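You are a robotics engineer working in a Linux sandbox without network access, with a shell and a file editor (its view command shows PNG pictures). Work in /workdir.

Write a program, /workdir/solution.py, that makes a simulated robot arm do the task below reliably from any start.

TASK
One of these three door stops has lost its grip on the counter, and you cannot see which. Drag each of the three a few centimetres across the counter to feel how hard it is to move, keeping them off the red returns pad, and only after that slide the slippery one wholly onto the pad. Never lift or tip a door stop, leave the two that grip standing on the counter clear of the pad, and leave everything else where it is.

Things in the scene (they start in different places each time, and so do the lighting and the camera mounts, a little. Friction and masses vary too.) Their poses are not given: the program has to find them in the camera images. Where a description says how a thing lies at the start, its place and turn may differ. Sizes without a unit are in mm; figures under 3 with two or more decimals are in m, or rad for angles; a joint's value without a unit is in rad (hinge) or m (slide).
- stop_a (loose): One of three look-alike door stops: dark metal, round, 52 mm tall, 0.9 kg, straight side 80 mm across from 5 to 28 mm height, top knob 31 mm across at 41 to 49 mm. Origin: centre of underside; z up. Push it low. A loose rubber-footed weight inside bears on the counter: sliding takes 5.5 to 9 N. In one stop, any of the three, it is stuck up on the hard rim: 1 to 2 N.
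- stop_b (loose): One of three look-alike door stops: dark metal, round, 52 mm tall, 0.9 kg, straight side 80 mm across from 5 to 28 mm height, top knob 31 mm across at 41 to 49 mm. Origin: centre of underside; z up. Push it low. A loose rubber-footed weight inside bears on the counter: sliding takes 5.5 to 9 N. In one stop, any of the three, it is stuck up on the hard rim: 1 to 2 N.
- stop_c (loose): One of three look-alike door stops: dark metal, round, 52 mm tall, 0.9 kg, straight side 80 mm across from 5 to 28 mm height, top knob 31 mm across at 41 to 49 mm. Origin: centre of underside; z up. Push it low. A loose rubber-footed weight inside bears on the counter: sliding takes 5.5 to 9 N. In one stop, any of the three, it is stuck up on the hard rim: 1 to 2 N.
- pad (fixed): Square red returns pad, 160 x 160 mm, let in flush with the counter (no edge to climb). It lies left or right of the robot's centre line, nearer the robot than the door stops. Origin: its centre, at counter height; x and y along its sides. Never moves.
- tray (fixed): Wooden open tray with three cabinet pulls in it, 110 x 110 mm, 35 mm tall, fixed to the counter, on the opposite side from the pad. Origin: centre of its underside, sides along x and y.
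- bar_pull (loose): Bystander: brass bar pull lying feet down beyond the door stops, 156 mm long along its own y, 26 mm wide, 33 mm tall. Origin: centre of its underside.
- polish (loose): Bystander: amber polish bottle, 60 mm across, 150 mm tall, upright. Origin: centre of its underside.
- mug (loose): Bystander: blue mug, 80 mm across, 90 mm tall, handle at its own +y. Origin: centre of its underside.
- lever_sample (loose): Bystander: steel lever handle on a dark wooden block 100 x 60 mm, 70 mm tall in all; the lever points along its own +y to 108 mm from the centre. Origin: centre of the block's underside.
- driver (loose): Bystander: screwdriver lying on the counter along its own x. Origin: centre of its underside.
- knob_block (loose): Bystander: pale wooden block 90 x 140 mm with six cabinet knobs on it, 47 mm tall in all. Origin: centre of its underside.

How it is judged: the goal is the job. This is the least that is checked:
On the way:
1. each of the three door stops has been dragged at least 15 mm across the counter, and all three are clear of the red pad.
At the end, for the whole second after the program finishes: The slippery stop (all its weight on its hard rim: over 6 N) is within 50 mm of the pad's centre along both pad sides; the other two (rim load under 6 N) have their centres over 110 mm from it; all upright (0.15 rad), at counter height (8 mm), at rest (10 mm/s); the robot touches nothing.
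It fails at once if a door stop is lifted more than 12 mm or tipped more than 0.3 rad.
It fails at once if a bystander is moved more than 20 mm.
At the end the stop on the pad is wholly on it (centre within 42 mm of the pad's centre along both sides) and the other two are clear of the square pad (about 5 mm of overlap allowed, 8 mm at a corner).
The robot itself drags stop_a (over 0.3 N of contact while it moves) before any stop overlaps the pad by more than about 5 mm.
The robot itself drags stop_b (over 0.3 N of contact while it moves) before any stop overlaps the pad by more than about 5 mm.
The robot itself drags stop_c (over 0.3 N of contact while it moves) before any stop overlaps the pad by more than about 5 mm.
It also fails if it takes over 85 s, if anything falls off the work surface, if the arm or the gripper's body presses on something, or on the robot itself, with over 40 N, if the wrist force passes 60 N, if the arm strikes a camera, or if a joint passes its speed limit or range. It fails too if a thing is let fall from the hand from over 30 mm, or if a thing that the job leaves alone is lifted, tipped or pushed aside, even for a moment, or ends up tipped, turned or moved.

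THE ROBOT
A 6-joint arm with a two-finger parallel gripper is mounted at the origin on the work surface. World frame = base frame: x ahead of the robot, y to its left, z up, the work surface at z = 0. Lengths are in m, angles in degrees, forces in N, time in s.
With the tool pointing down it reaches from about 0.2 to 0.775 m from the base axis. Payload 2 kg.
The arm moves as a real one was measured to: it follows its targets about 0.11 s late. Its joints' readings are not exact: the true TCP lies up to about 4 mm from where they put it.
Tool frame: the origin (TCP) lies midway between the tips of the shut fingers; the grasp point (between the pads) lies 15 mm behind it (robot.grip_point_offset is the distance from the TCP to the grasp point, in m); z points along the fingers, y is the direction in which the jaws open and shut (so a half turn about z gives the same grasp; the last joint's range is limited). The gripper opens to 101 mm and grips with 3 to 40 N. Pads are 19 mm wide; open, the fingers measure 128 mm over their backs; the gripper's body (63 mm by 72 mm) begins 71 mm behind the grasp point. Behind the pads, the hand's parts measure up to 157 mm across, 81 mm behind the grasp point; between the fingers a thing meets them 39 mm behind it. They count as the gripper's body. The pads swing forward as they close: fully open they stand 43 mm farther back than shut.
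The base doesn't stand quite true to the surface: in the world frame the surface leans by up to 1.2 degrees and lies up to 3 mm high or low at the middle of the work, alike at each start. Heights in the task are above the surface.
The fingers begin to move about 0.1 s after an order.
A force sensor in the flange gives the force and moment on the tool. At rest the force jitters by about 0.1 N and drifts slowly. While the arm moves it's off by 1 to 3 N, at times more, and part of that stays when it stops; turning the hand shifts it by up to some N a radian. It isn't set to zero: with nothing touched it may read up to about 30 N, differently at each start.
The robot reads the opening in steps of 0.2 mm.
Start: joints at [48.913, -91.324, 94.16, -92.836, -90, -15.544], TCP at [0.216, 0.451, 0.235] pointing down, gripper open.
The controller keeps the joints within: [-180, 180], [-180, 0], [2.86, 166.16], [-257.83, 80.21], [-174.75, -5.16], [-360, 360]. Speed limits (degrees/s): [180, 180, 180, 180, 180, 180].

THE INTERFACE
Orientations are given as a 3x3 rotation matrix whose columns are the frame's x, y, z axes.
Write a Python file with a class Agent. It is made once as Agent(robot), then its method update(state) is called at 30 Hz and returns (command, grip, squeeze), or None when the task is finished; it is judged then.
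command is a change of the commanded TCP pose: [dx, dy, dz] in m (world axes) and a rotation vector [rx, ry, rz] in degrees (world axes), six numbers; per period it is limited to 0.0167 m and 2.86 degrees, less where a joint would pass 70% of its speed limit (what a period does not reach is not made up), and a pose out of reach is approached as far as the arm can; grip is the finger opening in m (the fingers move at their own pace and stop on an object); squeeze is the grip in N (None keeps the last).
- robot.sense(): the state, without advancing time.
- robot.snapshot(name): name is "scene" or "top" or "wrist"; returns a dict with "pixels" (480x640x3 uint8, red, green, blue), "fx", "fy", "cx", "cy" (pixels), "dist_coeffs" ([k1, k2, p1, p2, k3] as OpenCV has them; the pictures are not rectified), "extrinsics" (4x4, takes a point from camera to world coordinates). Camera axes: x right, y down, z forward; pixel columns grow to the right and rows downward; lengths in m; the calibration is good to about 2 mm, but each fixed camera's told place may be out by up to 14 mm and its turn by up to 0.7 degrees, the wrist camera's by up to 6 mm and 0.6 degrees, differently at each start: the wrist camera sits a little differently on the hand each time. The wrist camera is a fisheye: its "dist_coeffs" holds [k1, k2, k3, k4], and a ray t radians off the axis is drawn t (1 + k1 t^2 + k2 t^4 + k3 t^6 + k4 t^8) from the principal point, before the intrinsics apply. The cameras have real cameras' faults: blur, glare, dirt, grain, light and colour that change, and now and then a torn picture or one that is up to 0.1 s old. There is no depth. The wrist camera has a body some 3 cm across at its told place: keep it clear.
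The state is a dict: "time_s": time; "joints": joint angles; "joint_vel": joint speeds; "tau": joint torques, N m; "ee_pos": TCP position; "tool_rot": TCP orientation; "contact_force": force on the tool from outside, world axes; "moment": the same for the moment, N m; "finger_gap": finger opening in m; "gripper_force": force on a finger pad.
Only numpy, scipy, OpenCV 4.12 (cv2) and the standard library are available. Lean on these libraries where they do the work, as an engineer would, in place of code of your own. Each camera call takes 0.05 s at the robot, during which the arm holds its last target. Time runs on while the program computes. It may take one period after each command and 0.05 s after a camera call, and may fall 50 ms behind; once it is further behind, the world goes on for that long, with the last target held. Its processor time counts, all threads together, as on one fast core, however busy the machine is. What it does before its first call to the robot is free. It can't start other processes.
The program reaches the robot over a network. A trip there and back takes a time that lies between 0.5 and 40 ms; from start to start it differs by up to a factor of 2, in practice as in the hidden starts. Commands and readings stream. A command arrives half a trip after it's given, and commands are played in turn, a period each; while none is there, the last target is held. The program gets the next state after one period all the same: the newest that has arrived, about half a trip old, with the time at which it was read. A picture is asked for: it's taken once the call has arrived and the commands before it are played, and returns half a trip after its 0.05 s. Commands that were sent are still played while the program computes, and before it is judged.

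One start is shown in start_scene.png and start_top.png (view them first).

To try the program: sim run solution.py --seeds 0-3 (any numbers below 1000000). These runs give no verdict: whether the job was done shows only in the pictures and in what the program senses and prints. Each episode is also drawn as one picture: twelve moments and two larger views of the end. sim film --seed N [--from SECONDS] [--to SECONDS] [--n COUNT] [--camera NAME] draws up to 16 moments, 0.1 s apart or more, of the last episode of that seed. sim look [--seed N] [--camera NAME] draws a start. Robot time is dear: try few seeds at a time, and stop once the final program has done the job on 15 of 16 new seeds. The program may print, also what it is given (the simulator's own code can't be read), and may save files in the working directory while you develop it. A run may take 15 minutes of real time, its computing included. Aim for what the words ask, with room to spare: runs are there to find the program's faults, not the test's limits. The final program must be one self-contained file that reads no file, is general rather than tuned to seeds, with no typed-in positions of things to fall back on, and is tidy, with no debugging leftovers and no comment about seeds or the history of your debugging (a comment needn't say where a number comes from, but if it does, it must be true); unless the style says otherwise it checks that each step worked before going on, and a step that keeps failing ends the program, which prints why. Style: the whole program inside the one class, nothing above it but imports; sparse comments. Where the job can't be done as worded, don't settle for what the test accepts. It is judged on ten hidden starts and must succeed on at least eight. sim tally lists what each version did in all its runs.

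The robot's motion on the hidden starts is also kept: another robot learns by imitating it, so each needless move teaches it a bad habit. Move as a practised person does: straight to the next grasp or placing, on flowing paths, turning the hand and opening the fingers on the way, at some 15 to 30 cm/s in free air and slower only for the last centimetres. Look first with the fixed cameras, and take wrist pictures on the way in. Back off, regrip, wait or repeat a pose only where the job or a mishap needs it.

View /workdir/start_scene.png

View /workdir/start_top.png

```bash
cd /workdir; ls -la; sim --help; nproc; python3 -V
```

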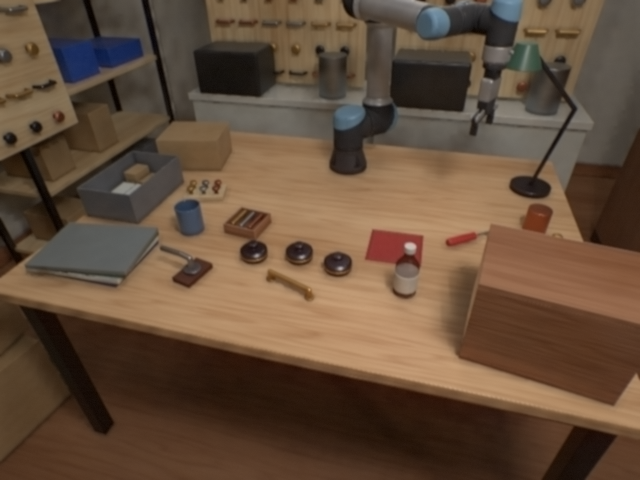

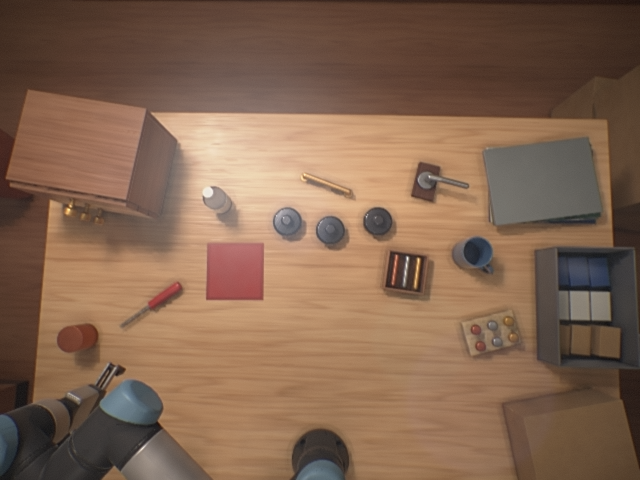

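```text
total 672
drwxr-xr-x  3 agent agent   4096 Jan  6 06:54 .
drwxr-xr-x 23 root  root    4096 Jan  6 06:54 ..
drwxr-xr-x  2 agent agent   4096 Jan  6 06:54 pics
-rw-r--r--  1 agent agent 322368 Jan  1  1970 start_scene.png
-rw-r--r--  1 agent agent 351359 Jan  1  1970 start_top.png
usage: sim [-h] {run,look,film,tally} ...

positional arguments:
  {run,look,film,tally}

options:
  -h, --help            show this help message and exit
4
Python 3.13.15
```

```bash
cd /workdir; sim run --help; sim look --help; sim film --help; sim tally; for s in 1 2 3 4 5 6; do sim look --seed $s --camera top; done; sim look --seed 1 --camera wrist; ls pics
```

```text
usage: sim run [-h] [--seeds SEEDS] [--film] program

positional arguments:
  program

options:
  -h, --help     show this help message and exit
  --seeds SEEDS
  --film
usage: sim look [-h] [--seed SEED] [--camera CAMERA]

options:
  -h, --help       show this help message and exit
  --seed SEED
  --camera CAMERA
usage: sim film [-h] [--seed SEED] [--from START] [--to STOP] [--n N]
                [--camera CAMERA]

options:
  -h, --help       show this help message and exit
  --seed SEED
  --from START
  --to STOP
  --n N
  --camera CAMERA
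no runs yet
picture: /workdir/pics/look_1.png
picture: /workdir/pics/look_2.png
picture: /workdir/pics/look_3.png
picture: /workdir/pics/look_4.png
picture: /workdir/pics/look_5.png
picture: /workdir/pics/look_6.png
picture: /workdir/pics/look_7.png
look_1.png
look_2.png
look_3.png
look_4.png
look_5.png
look_6.png
look_7.png
```

```bash
cd /workdir; python3 -c "
import cv2,numpy as np
ims=[cv2.imread(f'pics/look_{i}.png') for i in range(1,7)]
print([i.shape for i in ims])
cv2.imwrite('m.png',np.vstack([np.hstack(ims[0:2]),np.hstack(ims[2:4]),np.hstack(ims[4:6])]))"
```

View /workdir/m.png

View /workdir/pics/look_7.png

```text
[(480, 640, 3), (480, 640, 3), (480, 640, 3), (480, 640, 3), (480, 640, 3), (480, 640, 3)]
```

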